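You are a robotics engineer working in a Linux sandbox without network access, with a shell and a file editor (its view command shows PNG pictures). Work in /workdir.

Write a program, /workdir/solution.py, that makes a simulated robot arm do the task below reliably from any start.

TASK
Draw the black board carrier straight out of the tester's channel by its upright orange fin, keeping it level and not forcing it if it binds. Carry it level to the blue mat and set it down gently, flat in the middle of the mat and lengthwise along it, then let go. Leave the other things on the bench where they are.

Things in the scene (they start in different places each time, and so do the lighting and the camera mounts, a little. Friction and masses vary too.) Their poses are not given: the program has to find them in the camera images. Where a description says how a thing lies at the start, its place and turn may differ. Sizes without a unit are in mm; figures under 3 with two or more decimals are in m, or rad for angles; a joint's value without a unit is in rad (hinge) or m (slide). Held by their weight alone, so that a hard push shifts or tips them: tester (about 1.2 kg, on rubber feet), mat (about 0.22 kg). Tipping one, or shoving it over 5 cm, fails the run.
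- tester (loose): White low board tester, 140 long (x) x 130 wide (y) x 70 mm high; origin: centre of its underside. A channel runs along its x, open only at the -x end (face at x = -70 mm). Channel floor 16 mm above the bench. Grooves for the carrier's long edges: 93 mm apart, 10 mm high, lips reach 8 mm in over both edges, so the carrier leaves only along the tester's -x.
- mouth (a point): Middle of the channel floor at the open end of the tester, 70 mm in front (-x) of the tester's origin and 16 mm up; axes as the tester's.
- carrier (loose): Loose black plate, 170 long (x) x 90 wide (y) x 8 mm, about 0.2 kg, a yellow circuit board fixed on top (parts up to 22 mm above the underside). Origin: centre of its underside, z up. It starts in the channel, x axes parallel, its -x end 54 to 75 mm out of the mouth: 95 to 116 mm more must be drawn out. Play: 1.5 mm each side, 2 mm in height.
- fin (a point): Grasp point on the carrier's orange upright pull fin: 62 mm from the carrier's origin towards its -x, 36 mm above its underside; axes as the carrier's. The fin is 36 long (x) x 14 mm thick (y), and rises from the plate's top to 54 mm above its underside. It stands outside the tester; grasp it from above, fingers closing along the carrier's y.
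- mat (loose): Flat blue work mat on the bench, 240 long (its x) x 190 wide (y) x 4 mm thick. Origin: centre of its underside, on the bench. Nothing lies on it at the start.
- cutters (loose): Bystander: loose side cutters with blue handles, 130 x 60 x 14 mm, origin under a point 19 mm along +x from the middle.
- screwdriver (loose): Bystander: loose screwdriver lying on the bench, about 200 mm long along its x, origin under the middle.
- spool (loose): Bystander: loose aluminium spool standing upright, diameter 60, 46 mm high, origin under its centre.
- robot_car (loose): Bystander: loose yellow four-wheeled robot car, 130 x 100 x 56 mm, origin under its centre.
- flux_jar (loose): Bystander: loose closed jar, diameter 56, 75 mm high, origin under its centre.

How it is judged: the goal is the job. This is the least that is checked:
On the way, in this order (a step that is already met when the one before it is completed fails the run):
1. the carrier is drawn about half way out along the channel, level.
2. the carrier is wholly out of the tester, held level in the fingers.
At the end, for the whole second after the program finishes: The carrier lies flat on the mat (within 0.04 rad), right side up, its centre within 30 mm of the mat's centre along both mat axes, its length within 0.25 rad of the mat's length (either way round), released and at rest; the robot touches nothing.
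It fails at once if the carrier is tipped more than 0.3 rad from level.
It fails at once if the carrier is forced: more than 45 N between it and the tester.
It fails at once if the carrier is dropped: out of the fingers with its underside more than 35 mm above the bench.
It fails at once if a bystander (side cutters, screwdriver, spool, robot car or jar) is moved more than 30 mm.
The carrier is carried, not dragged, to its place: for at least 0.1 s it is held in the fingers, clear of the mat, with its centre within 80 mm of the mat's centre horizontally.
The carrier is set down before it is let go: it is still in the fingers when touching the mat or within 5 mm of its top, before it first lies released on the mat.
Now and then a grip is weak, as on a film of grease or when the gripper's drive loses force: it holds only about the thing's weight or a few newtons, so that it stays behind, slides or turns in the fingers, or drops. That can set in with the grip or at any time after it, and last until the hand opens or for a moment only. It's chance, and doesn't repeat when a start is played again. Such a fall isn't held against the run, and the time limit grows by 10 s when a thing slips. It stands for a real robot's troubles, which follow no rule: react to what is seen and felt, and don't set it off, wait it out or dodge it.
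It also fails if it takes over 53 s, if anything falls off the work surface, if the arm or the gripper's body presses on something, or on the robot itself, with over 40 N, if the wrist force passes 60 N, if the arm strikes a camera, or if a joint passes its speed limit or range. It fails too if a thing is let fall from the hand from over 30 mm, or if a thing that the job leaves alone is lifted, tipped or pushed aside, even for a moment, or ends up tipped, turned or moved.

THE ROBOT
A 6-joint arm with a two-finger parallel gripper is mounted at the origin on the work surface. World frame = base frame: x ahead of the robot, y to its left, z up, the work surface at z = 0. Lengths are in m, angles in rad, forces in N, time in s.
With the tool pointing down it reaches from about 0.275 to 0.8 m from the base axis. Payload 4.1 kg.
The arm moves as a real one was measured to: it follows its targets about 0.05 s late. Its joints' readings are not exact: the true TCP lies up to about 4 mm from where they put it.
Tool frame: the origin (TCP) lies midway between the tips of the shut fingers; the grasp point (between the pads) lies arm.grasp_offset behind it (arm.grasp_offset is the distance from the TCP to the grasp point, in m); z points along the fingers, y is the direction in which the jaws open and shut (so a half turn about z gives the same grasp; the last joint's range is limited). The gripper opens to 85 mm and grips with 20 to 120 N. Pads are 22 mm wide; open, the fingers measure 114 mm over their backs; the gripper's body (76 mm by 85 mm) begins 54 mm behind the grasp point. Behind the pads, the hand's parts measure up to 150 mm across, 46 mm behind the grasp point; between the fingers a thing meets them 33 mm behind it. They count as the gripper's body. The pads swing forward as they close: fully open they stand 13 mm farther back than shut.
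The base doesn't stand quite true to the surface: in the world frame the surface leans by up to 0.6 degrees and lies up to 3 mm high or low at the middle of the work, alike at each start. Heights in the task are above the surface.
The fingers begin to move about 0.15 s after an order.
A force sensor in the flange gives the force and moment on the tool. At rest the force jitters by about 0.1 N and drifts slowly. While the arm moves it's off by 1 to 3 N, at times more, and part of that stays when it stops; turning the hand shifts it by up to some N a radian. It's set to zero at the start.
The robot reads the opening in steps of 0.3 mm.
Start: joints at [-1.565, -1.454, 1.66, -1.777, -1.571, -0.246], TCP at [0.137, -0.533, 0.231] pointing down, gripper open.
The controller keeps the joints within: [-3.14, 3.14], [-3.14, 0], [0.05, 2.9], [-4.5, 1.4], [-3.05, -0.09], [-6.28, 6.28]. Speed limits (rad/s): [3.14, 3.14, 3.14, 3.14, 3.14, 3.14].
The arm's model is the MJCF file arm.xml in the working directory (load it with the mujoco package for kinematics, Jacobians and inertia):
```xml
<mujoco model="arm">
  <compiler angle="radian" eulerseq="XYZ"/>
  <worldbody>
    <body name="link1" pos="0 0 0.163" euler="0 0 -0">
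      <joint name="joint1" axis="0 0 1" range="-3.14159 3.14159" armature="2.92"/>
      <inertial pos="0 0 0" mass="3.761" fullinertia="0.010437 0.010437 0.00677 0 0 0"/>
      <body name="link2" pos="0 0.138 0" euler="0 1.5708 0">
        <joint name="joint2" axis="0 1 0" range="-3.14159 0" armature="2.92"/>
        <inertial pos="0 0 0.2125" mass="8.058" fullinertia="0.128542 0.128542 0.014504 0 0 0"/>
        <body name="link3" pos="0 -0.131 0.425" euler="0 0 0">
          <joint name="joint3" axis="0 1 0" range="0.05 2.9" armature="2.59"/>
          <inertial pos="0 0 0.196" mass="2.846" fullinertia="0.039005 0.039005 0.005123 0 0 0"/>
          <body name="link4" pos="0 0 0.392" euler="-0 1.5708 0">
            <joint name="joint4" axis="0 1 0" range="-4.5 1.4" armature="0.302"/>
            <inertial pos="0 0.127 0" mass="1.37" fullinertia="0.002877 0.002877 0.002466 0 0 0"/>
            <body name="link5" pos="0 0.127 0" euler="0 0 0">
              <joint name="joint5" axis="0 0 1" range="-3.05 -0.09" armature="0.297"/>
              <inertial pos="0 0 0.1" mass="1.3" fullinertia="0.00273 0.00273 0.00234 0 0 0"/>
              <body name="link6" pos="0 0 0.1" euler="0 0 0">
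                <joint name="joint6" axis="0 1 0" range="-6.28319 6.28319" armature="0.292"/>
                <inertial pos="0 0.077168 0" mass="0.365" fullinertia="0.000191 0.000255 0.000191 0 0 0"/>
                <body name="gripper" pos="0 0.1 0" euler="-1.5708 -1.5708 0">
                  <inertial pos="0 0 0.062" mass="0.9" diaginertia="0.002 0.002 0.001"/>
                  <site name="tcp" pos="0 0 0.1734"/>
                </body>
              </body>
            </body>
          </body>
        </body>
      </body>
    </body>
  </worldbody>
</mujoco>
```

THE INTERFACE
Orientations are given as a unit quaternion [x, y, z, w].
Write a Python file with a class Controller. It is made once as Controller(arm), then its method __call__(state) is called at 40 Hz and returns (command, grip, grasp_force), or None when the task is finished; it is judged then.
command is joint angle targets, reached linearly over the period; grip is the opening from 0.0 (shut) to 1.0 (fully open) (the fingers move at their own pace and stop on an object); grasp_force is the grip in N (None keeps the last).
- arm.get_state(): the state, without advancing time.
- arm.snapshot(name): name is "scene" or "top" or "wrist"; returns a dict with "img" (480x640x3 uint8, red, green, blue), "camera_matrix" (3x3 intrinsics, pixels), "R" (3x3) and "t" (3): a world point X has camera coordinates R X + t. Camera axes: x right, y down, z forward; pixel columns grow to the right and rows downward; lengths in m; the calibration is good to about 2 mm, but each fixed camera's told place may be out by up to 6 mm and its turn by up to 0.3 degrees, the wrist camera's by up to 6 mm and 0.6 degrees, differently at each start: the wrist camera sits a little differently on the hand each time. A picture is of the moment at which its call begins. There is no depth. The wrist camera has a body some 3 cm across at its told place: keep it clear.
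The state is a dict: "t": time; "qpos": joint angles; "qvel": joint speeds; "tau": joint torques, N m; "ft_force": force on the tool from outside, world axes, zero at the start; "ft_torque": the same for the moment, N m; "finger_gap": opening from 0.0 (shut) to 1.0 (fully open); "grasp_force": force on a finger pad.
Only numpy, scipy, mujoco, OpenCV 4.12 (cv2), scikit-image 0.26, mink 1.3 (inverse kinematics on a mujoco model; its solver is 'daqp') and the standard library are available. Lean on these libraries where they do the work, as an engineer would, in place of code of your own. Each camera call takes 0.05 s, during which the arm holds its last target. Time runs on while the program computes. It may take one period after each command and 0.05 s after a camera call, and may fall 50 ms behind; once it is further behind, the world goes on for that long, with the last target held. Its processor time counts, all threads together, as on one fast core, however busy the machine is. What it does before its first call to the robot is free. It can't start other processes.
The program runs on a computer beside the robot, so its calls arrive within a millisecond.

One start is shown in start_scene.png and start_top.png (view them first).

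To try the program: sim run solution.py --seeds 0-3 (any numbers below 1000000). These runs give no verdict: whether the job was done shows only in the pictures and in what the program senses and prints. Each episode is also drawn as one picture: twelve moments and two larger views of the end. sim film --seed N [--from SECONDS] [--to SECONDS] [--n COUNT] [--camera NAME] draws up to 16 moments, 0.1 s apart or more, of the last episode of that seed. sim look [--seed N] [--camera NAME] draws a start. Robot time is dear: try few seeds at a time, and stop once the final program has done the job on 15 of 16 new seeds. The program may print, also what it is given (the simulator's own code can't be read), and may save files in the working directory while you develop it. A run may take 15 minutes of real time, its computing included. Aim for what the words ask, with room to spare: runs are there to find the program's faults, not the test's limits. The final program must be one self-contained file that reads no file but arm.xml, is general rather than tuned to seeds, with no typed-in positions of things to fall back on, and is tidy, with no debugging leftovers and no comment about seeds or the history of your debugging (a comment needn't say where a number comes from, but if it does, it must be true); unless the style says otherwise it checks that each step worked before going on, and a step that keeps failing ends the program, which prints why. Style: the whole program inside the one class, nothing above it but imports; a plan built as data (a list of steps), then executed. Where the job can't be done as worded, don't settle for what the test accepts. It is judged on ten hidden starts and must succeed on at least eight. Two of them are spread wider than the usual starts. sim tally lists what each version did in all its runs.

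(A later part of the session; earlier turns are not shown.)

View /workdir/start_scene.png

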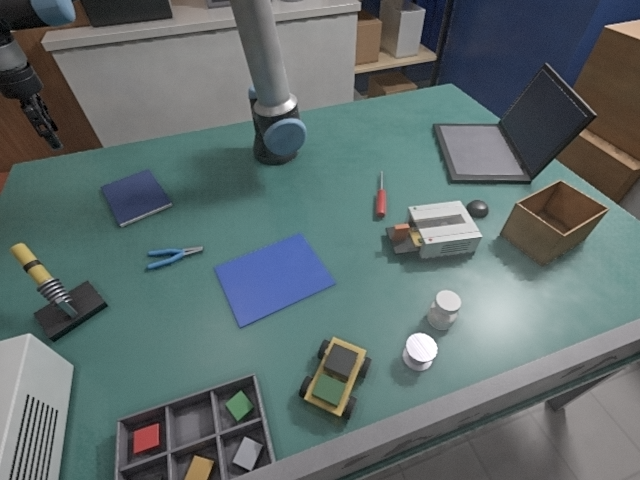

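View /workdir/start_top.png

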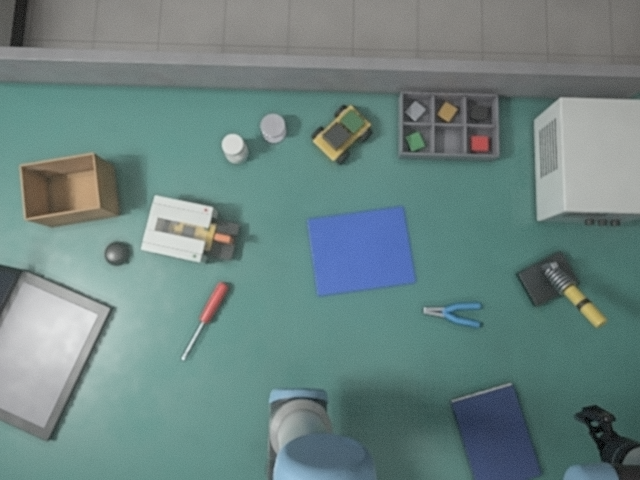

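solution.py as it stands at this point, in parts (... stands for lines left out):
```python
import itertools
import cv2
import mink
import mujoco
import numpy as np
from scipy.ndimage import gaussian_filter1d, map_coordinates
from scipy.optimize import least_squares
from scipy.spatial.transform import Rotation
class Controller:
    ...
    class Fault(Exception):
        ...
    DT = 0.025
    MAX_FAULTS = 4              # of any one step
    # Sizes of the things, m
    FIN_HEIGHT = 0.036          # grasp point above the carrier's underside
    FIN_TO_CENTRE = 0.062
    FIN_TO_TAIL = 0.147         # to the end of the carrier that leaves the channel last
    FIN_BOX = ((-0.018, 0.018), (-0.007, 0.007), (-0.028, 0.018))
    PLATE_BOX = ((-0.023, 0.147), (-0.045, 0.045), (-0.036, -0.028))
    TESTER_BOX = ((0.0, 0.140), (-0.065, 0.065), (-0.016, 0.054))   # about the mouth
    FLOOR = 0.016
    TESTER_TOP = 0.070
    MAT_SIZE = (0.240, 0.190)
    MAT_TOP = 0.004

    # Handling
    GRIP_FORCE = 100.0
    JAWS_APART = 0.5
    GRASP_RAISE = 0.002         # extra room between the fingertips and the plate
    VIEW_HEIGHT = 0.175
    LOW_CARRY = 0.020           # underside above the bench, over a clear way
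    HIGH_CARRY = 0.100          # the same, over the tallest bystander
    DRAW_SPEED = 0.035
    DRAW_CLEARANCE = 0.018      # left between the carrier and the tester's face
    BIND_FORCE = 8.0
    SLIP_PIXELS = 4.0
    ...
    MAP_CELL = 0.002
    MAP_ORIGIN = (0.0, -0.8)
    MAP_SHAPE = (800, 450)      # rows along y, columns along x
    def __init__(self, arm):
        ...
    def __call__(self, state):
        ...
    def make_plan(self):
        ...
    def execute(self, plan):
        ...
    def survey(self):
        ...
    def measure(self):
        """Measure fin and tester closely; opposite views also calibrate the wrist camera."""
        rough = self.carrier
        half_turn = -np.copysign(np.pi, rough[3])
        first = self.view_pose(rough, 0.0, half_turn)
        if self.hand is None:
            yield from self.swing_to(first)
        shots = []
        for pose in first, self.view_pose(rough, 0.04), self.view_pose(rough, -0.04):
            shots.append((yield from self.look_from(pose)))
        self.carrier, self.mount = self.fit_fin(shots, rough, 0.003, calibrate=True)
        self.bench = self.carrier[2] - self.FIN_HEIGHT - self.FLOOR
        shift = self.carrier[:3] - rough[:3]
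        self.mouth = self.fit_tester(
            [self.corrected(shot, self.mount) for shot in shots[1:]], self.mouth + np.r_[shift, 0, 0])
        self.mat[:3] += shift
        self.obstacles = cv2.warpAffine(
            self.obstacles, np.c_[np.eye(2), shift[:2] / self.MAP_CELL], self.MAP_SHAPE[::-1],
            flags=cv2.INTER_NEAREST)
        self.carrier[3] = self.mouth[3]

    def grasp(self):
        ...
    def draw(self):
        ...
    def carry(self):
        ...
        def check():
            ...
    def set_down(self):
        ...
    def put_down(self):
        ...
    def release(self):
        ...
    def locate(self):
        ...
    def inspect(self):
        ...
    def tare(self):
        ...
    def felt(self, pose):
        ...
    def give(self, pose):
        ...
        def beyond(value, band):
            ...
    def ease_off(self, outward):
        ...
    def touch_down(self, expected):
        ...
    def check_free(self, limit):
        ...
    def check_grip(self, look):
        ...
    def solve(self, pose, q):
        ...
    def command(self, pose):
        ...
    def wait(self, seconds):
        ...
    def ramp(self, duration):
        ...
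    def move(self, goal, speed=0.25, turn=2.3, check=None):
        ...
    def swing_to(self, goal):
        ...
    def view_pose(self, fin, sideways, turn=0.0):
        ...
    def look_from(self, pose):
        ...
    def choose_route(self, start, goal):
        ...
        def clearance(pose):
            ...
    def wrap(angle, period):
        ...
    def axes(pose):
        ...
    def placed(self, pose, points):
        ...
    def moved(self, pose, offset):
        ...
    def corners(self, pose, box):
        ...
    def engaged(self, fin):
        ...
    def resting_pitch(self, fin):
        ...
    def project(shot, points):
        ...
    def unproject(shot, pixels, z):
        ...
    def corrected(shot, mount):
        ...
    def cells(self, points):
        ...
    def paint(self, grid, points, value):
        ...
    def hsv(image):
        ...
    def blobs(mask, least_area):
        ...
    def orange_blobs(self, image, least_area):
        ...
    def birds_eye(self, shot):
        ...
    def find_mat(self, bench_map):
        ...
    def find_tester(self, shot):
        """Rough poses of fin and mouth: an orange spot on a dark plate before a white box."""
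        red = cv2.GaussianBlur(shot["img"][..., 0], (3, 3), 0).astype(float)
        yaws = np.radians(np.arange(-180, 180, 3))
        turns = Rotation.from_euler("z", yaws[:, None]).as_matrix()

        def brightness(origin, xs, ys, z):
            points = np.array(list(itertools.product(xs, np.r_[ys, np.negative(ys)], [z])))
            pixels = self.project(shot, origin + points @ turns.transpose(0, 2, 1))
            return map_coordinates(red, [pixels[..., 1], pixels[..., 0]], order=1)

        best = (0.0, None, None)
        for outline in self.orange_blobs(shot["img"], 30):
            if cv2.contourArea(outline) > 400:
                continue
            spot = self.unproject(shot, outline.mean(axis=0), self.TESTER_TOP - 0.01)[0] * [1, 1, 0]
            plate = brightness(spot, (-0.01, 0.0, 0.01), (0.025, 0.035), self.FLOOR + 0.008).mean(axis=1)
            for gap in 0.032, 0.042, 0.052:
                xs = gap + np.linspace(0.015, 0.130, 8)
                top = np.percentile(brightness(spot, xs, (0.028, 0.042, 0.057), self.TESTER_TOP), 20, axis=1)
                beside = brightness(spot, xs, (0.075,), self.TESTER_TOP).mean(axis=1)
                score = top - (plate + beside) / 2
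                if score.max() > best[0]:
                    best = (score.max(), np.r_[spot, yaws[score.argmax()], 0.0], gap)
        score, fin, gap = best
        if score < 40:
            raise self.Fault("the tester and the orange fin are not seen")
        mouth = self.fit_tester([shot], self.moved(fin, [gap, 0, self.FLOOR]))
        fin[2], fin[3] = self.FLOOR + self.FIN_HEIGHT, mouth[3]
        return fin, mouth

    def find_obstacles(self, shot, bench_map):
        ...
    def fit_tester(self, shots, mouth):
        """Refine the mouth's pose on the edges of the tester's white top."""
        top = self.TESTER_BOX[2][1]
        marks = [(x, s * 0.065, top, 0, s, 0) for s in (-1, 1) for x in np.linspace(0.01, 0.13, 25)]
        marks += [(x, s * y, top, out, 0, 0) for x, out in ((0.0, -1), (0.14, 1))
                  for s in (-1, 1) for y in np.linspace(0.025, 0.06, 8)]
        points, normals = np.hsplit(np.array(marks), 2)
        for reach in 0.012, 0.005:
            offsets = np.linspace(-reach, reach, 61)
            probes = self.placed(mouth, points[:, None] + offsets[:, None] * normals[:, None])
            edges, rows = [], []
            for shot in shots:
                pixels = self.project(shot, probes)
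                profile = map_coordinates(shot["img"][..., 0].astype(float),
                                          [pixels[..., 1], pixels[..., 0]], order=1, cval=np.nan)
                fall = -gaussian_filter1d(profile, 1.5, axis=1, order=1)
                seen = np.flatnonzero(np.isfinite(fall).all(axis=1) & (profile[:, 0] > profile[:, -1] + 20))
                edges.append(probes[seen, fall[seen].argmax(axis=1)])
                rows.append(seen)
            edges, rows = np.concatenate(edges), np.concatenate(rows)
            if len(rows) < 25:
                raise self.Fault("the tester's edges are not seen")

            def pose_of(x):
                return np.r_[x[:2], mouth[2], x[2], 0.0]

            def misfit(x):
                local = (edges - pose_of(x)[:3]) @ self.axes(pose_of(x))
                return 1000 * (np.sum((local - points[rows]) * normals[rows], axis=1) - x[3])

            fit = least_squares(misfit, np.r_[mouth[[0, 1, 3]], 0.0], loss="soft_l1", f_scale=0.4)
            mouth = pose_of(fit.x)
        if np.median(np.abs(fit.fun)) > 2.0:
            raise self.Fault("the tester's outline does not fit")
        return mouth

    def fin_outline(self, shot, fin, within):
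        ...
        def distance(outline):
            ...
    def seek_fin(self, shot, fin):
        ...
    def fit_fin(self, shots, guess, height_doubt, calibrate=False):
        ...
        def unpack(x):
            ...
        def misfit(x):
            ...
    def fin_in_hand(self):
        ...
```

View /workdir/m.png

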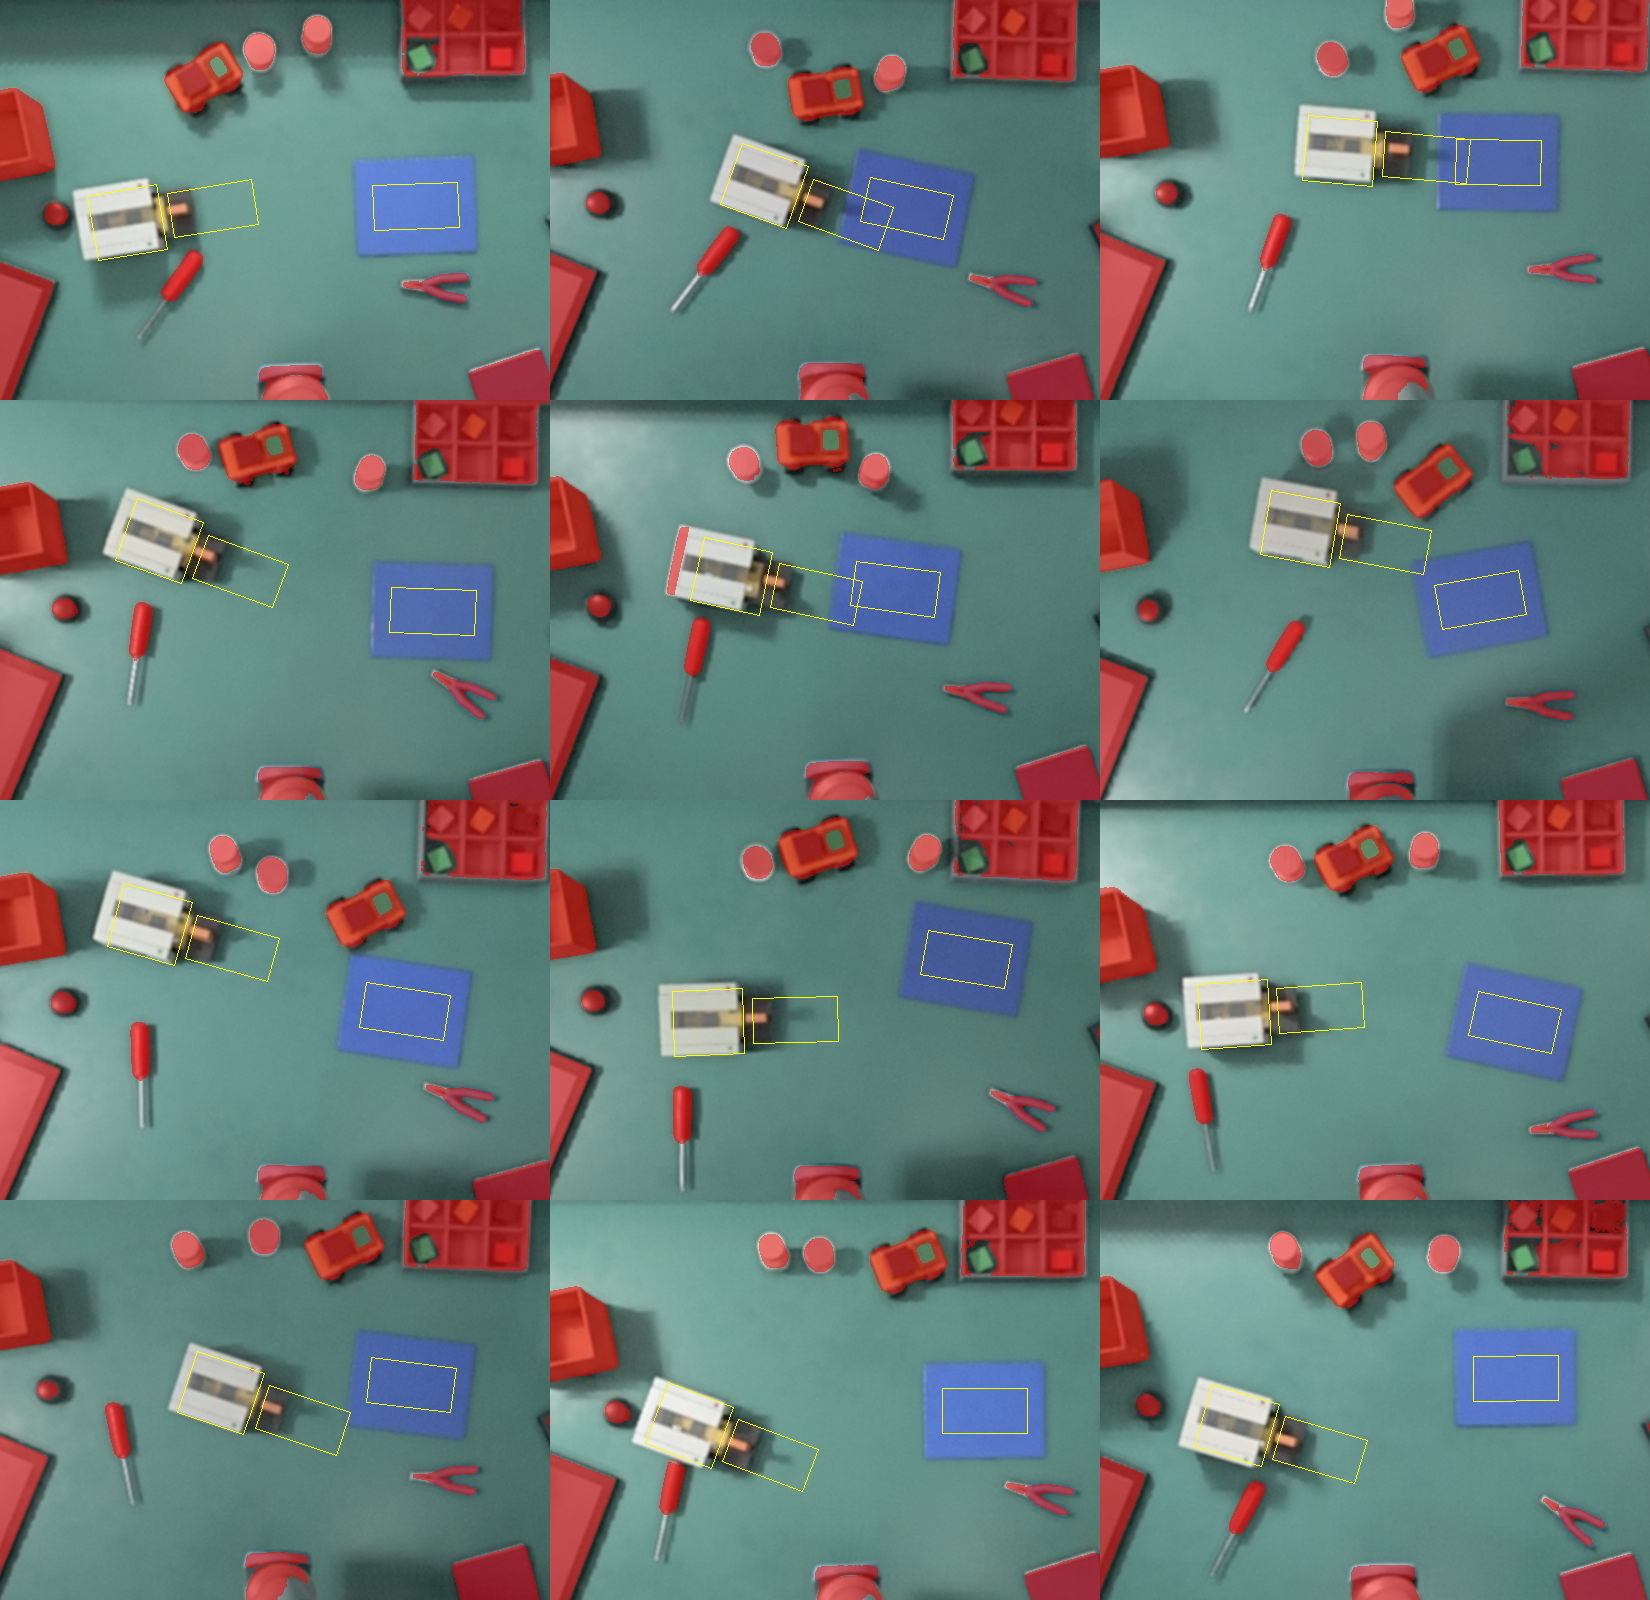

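```bash
cd /workdir; python - <<'E'
s=open('solution.py').read()
s=s.replace('''        best = (0.0, None, None)
''','''        xs = self.USUAL_GAP + np.linspace(0.015, 0.125, 8)
        best = (0.0, None)
''')
a=s.index("            for gap in 0.032");b=s.index("        if score < 40")
s=s[:a]+'''            top = np.percentile(brightness(spot, xs, (0.028, 0.042, 0.057), self.TESTER_TOP), 20, axis=1)
            beside = brightness(spot, xs, (0.075,), self.TESTER_TOP).mean(axis=1)
            score = top - (plate + beside) / 2
            if score.max() > best[0]:
                best = (score.max(), np.r_[spot, yaws[score.argmax()], 0.0])
        score, fin = best
'''+s[b:]
s=s.replace("[gap, 0, self.FLOOR]","[self.USUAL_GAP, 0, self.FLOOR]").replace("reach in 0.012, 0.005","reach in 0.018, 0.005")
s=s.replace("    FLOOR = 0.016\n","    USUAL_GAP = 0.0415          # fin to mouth at the start, the middle of its range\n    FLOOR = 0.016\n")
s=s.replace("        self.mat[:3] += shift\n",'''        if not 0.085 < self.engaged(self.carrier) < 0.126:
            raise self.Fault("the fin and the channel, as seen, do not belong together")
        self.mat[:3] += shift
''')
open('solution.py','w').write(s)
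E
python off.py | tail -12
cat > tail.py <<'E'

import pickle
Base=Controller
class Controller(Base):
    def __init__(s,arm):
        s.L=[];s.S=[];s.F=[];s.cur=''
        class A:
            grasp_offset=arm.grasp_offset
            def snapshot(_,n):
                r=arm.snapshot(n);s.S.append((s.state['t'],n,s.cur,r));return r
        super().__init__(A())
    def fin_in_hand(s):
        r=super().fin_in_hand();s.F.append((s.state['t'],r));return r
    def __call__(s,st):
        r=super().__call__(st)
        if r is not None:
            c=s.script.gi_yieldfrom.__name__
            if c!=s.cur: print('%.1f'%st['t'],c,None if s.carrier is None else s.carrier.round(4),None if s.mouth is None else s.mouth.round(4))
            s.cur=c
        if s.hand is not None: s.L.append(np.r_[st['t'],s.hand,(np.array(st['ft_force'])-s.wrench_zero[:3])@s.axes(s.hand),(np.array(st['ft_torque'])-s.wrench_zero[3:])@s.axes(s.hand),st['finger_gap'],st['grasp_force']])
        if r is None or st['t']>52 and not hasattr(s,'dd'):
            s.dd=1;n='d/r_%d.pkl'%(s.S[0][3]['t'][0]*1e5%1e4);print(n,'bench',s.bench,s.mount)
            print('fin',[(round(t,1),None if f is None else f.round().tolist()) for t,f in s.F])
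            pickle.dump((np.array(s.L),s.S),open(n,'wb'))
        return r
E
cat > plot.py <<'E'
import sys,pickle,numpy as np,cv2
cols=[]
for f in sys.argv[1:]:
    L,S=pickle.load(open(f,'rb'));t=L[:,0];R=[]
    for idx,lo,hi,nm in [([6,7,8],-10,10,'F xyz'),([9,10,11],-.6,.6,'M xyz'),([3],.03,.08,'z'),([13],0,130,'grasp')]:
        im=np.full((220,950,3),255,np.uint8);X=lambda t_:(t_-7)/(t[-1]-7)*950
        for k in range(7,int(t[-1])+1): cv2.line(im,(int(X(k)),0),(int(X(k)),220),(225,)*3);cv2.putText(im,str(k),(int(X(k)),215),0,.35,(0,0,0))
        for y in(0,55,110,165):cv2.line(im,(0,y),(950,y),(200,)*3)
        for i,c in zip(idx,[(0,0,255),(0,160,0),(255,0,0)]): cv2.polylines(im,[np.c_[X(t),220-(L[:,i]-lo)/(hi-lo)*220].astype(np.int32)],False,c)
        cv2.putText(im,f'{f} {nm} {lo}..{hi}',(5,14),0,.5,(0,0,0));R.append(im)
    cols.append(np.vstack(R))
if len(cols)%2 and len(cols)>1: cols.append(cols[0]*0)
cv2.imwrite('m.png',np.vstack([np.hstack(cols[i:i+2]) for i in range(0,len(cols),2)]))
E
cat solution.py tail.py > dev.py; sim run dev.py --seeds 0,5; python plot.py d/r_*
```

View /workdir/m.png

```text
1 0.10122258948597426 1 0.02 0.0032728789999998398
2 0.10724604021996334 1 0.02 0.0031116389999998884
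3 0.09858516482459032 1 0.02 0.003080468999999919
4 0.10552018014580095 1 0.02 0.002821849000000043
5 0.09556875479446986 1 0.02 0.0029099989999998854
6 0.1129720787902743 1 0.02 0.0029764889999999156
7 0.09676267820711294 1 0.02 0.0029492890000000216
8 0.1102558446278229 1 0.02 0.002848638999999986
9 0.10869220877338388 1 0.02 0.0031459590000000315
10 0.10705367080427639 1 0.02 0.003220487999999966
11 0.09713523870981643 1 0.02 0.0029365390000000158
12 0.09971809909015784 1 0.02 0.0029334689999998
seed 0: ran (25.82 s)
  peaks (forces smoothed over 0.04 s; joint_speed as a share of its limit): {'wrist_N': 8.01, 'joint_speed': 0.71}
  printed:
    0.0 survey None None
    0.1 measure [0.5213 0.1946 0.052  1.2097 0.    ] [0.5359 0.2294 0.016  1.2097 0.    ]
    7.0 grasp [0.5198 0.1927 0.0535 1.2062 0.    ] [0.5318 0.2248 0.0175 1.2062 0.    ]
    10.6 draw [0.5198 0.1927 0.0535 1.2062 0.    ] [0.5318 0.2248 0.0175 1.2062 0.    ]
    15.4 carry [0.5198 0.1927 0.0535 1.2062 0.    ] [0.5318 0.2248 0.0175 1.2062 0.    ]
    19.9 set_down [0.5198 0.1927 0.0535 1.2062 0.    ] [0.5318 0.2248 0.0175 1.2062 0.    ]
    22.1 release [ 0.5159 -0.2096  0.0399  1.2983  0.    ] [0.5318 0.2248 0.0175 1.2062 0.    ]
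    23.4 inspect [ 0.5159 -0.2096  0.0399  1.2983  0.    ] [0.5318 0.2248 0.0175 1.2062 0.    ]
    Offset from the middle of the mat: 1 mm along, -1 mm across, -0.01 rad
    24.5 s: done, the carrier lies on the mat
    d/r_7586.pkl bench 0.0014579465702206362 [ 0.00211119 -0.00157506 -0.00209281 -0.01738902 -0.00444189 -0.01224827]
    fin [(10.6, [275.0, 436.0]), (11.1, [275.0, 436.0]), (11.6, [275.0, 436.0]), (12.0, [272.0, 436.0]), (12.4, [273.0, 436.0]), (12.9, [273.0, 436.0]), (13.3, [273.0, 436.0]), (13.8, [273.0, 437.0]), (14.2, [273.0, 436.0]), (14.7, [273.0, 437.0]), (15.2, [273.0, 436.0]), (15.4, [273.0, 436.0]), (15.8, [273.0, 436.0]), (16.3, [273.0, 436.0]), (16.8, [273.0, 436.0]), (17.2, [273.0, 436.0]), (17.6, [273.0, 436.0]), (18.1, [273.0, 436.0]), (18.6, [273.0, 436.0]), (19.0, [273.0, 436.0]), (19.4, [273.0, 436.0]), (19.9, [273.0, 436.0])]
seed 5: ran (23.47 s)
  peaks (forces smoothed over 0.04 s; joint_speed as a share of its limit): {'wrist_N': 8.11, 'joint_speed': 0.72}
  printed:
    0.0 survey None None
    0.1 measure [0.5221 0.1216 0.052  1.3471 0.    ] [0.5316 0.1691 0.016  1.3471 0.    ]
    6.7 grasp [0.5239 0.1186 0.0522 1.3535 0.    ] [0.5344 0.166  0.0162 1.3535 0.    ]
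    10.3 draw [0.5239 0.1186 0.0522 1.3535 0.    ] [0.5344 0.166  0.0162 1.3535 0.    ]
    14.6 carry [0.5239 0.1186 0.0522 1.3535 0.    ] [0.5344 0.166  0.0162 1.3535 0.    ]
    17.6 set_down [0.5239 0.1186 0.0522 1.3535 0.    ] [0.5344 0.166  0.0162 1.3535 0.    ]
    19.8 release [ 0.5065 -0.174   0.039   1.4208  0.    ] [0.5344 0.166  0.0162 1.3535 0.    ]
    21.1 inspect [ 0.5065 -0.174   0.039   1.4208  0.    ] [0.5344 0.166  0.0162 1.3535 0.    ]
    Offset from the middle of the mat: 1 mm along, 0 mm across, 0.01 rad
    22.1 s: done, the carrier lies on the mat
    d/r_8331.pkl bench 0.00019152481316860037 [-0.00422366 -0.00581517 -0.00093798 -0.00283397  0.02388092 -0.00294392]
    fin [(10.3, [253.0, 406.0]), (10.8, [253.0, 405.0]), (11.2, [250.0, 406.0]), (11.7, [250.0, 406.0]), (12.1, [250.0, 405.0]), (12.6, [250.0, 404.0]), (13.0, [250.0, 404.0]), (13.5, [250.0, 405.0]), (13.9, [250.0, 405.0]), (14.4, [250.0, 405.0]), (14.6, [250.0, 405.0]), (15.1, [250.0, 405.0]), (15.5, [250.0, 405.0]), (15.9, [250.0, 405.0]), (16.4, [250.0, 404.0]), (16.9, [250.0, 404.0]), (17.3, [250.0, 406.0]), (17.6, [250.0, 406.0])]
seed 0 drawn, picture: /workdir/pics/film_6_0.png
seed 5 drawn, picture: /workdir/pics/film_6_5.png
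2 run
```

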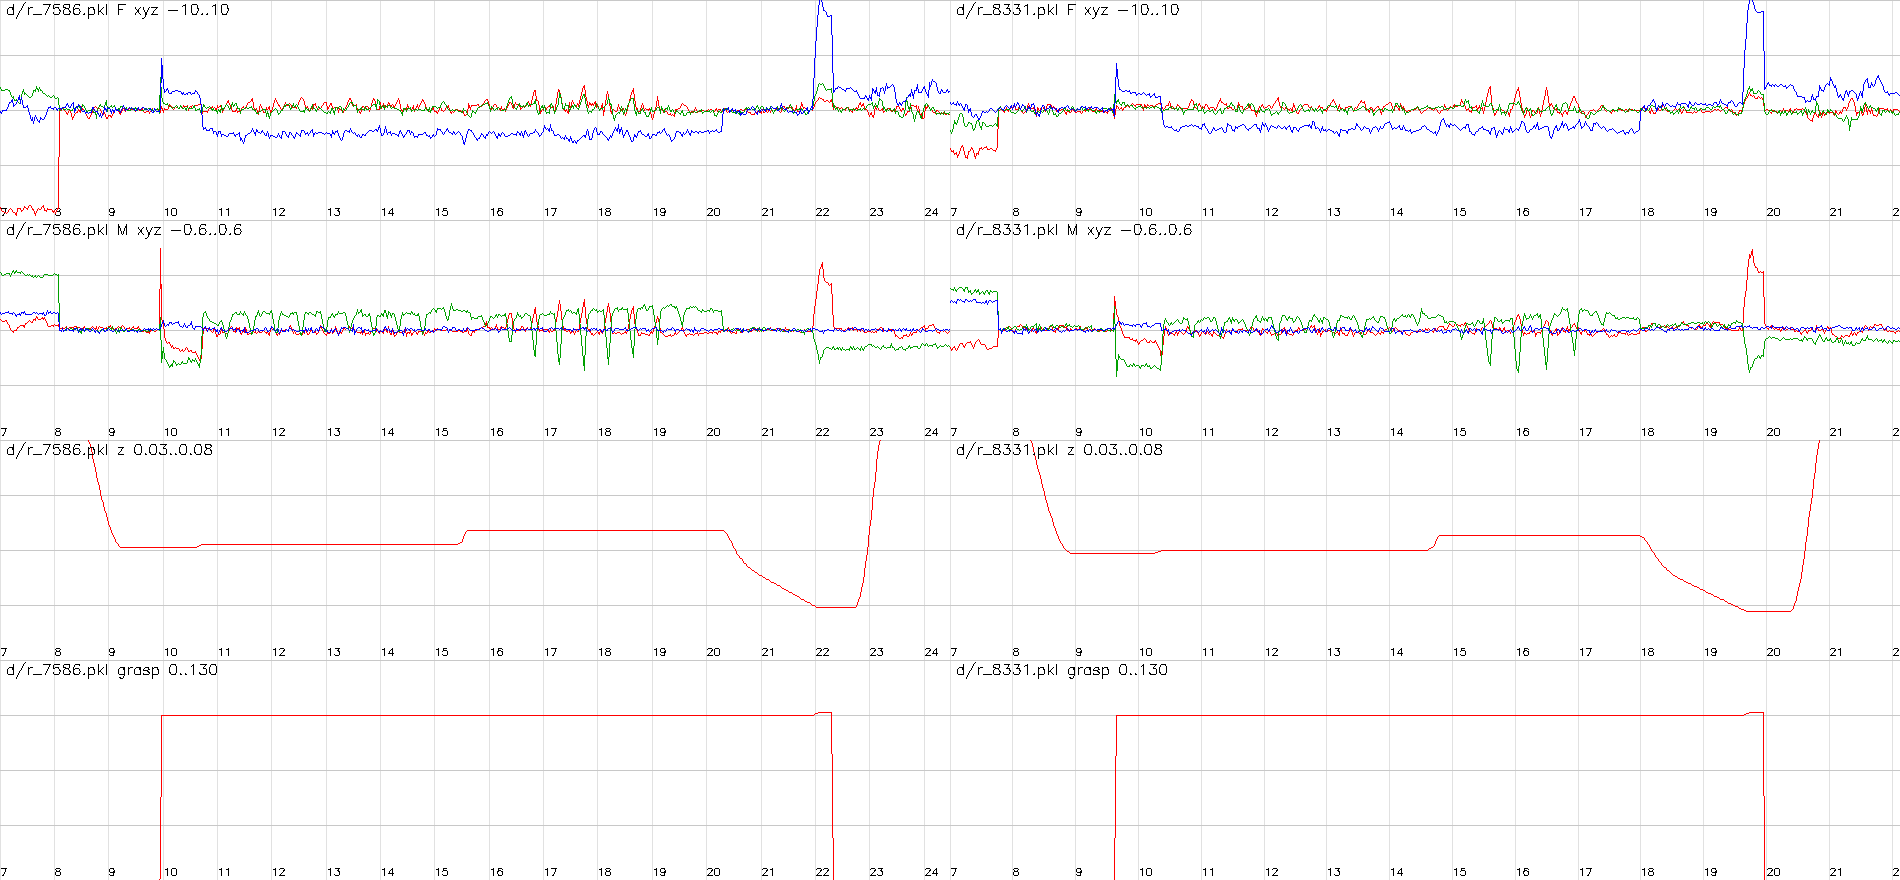

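View /workdir/pics/film_6_0.png

```bash
cd /workdir; cat > shots.py <<'E'
import sys,pickle,numpy as np,cv2
from solution import Controller
c=Controller(None)
L,S=pickle.load(open(sys.argv[1],'rb'));I=[]
for k in map(int,sys.argv[2:]):
    t,n,cur,s=S[k];im=s['img'].copy()
    for o in c.orange_blobs(s['img'],300): im[o[:,1],o[:,0]]=(0,255,255)
    cv2.putText(im,f'{k} {t:.1f} {cur}',(5,20),0,.7,(255,0,0),2);I.append(im)
while len(I)%3:I.append(I[0]*0)
cv2.imwrite('m2.png',np.vstack([np.hstack(I[i:i+3]) for i in range(0,len(I),3)])[...,::-1])
E
python shots.py d/r_7586.pkl 1 2 3 4 7 12 18 25 26
```

View /workdir/m2.png

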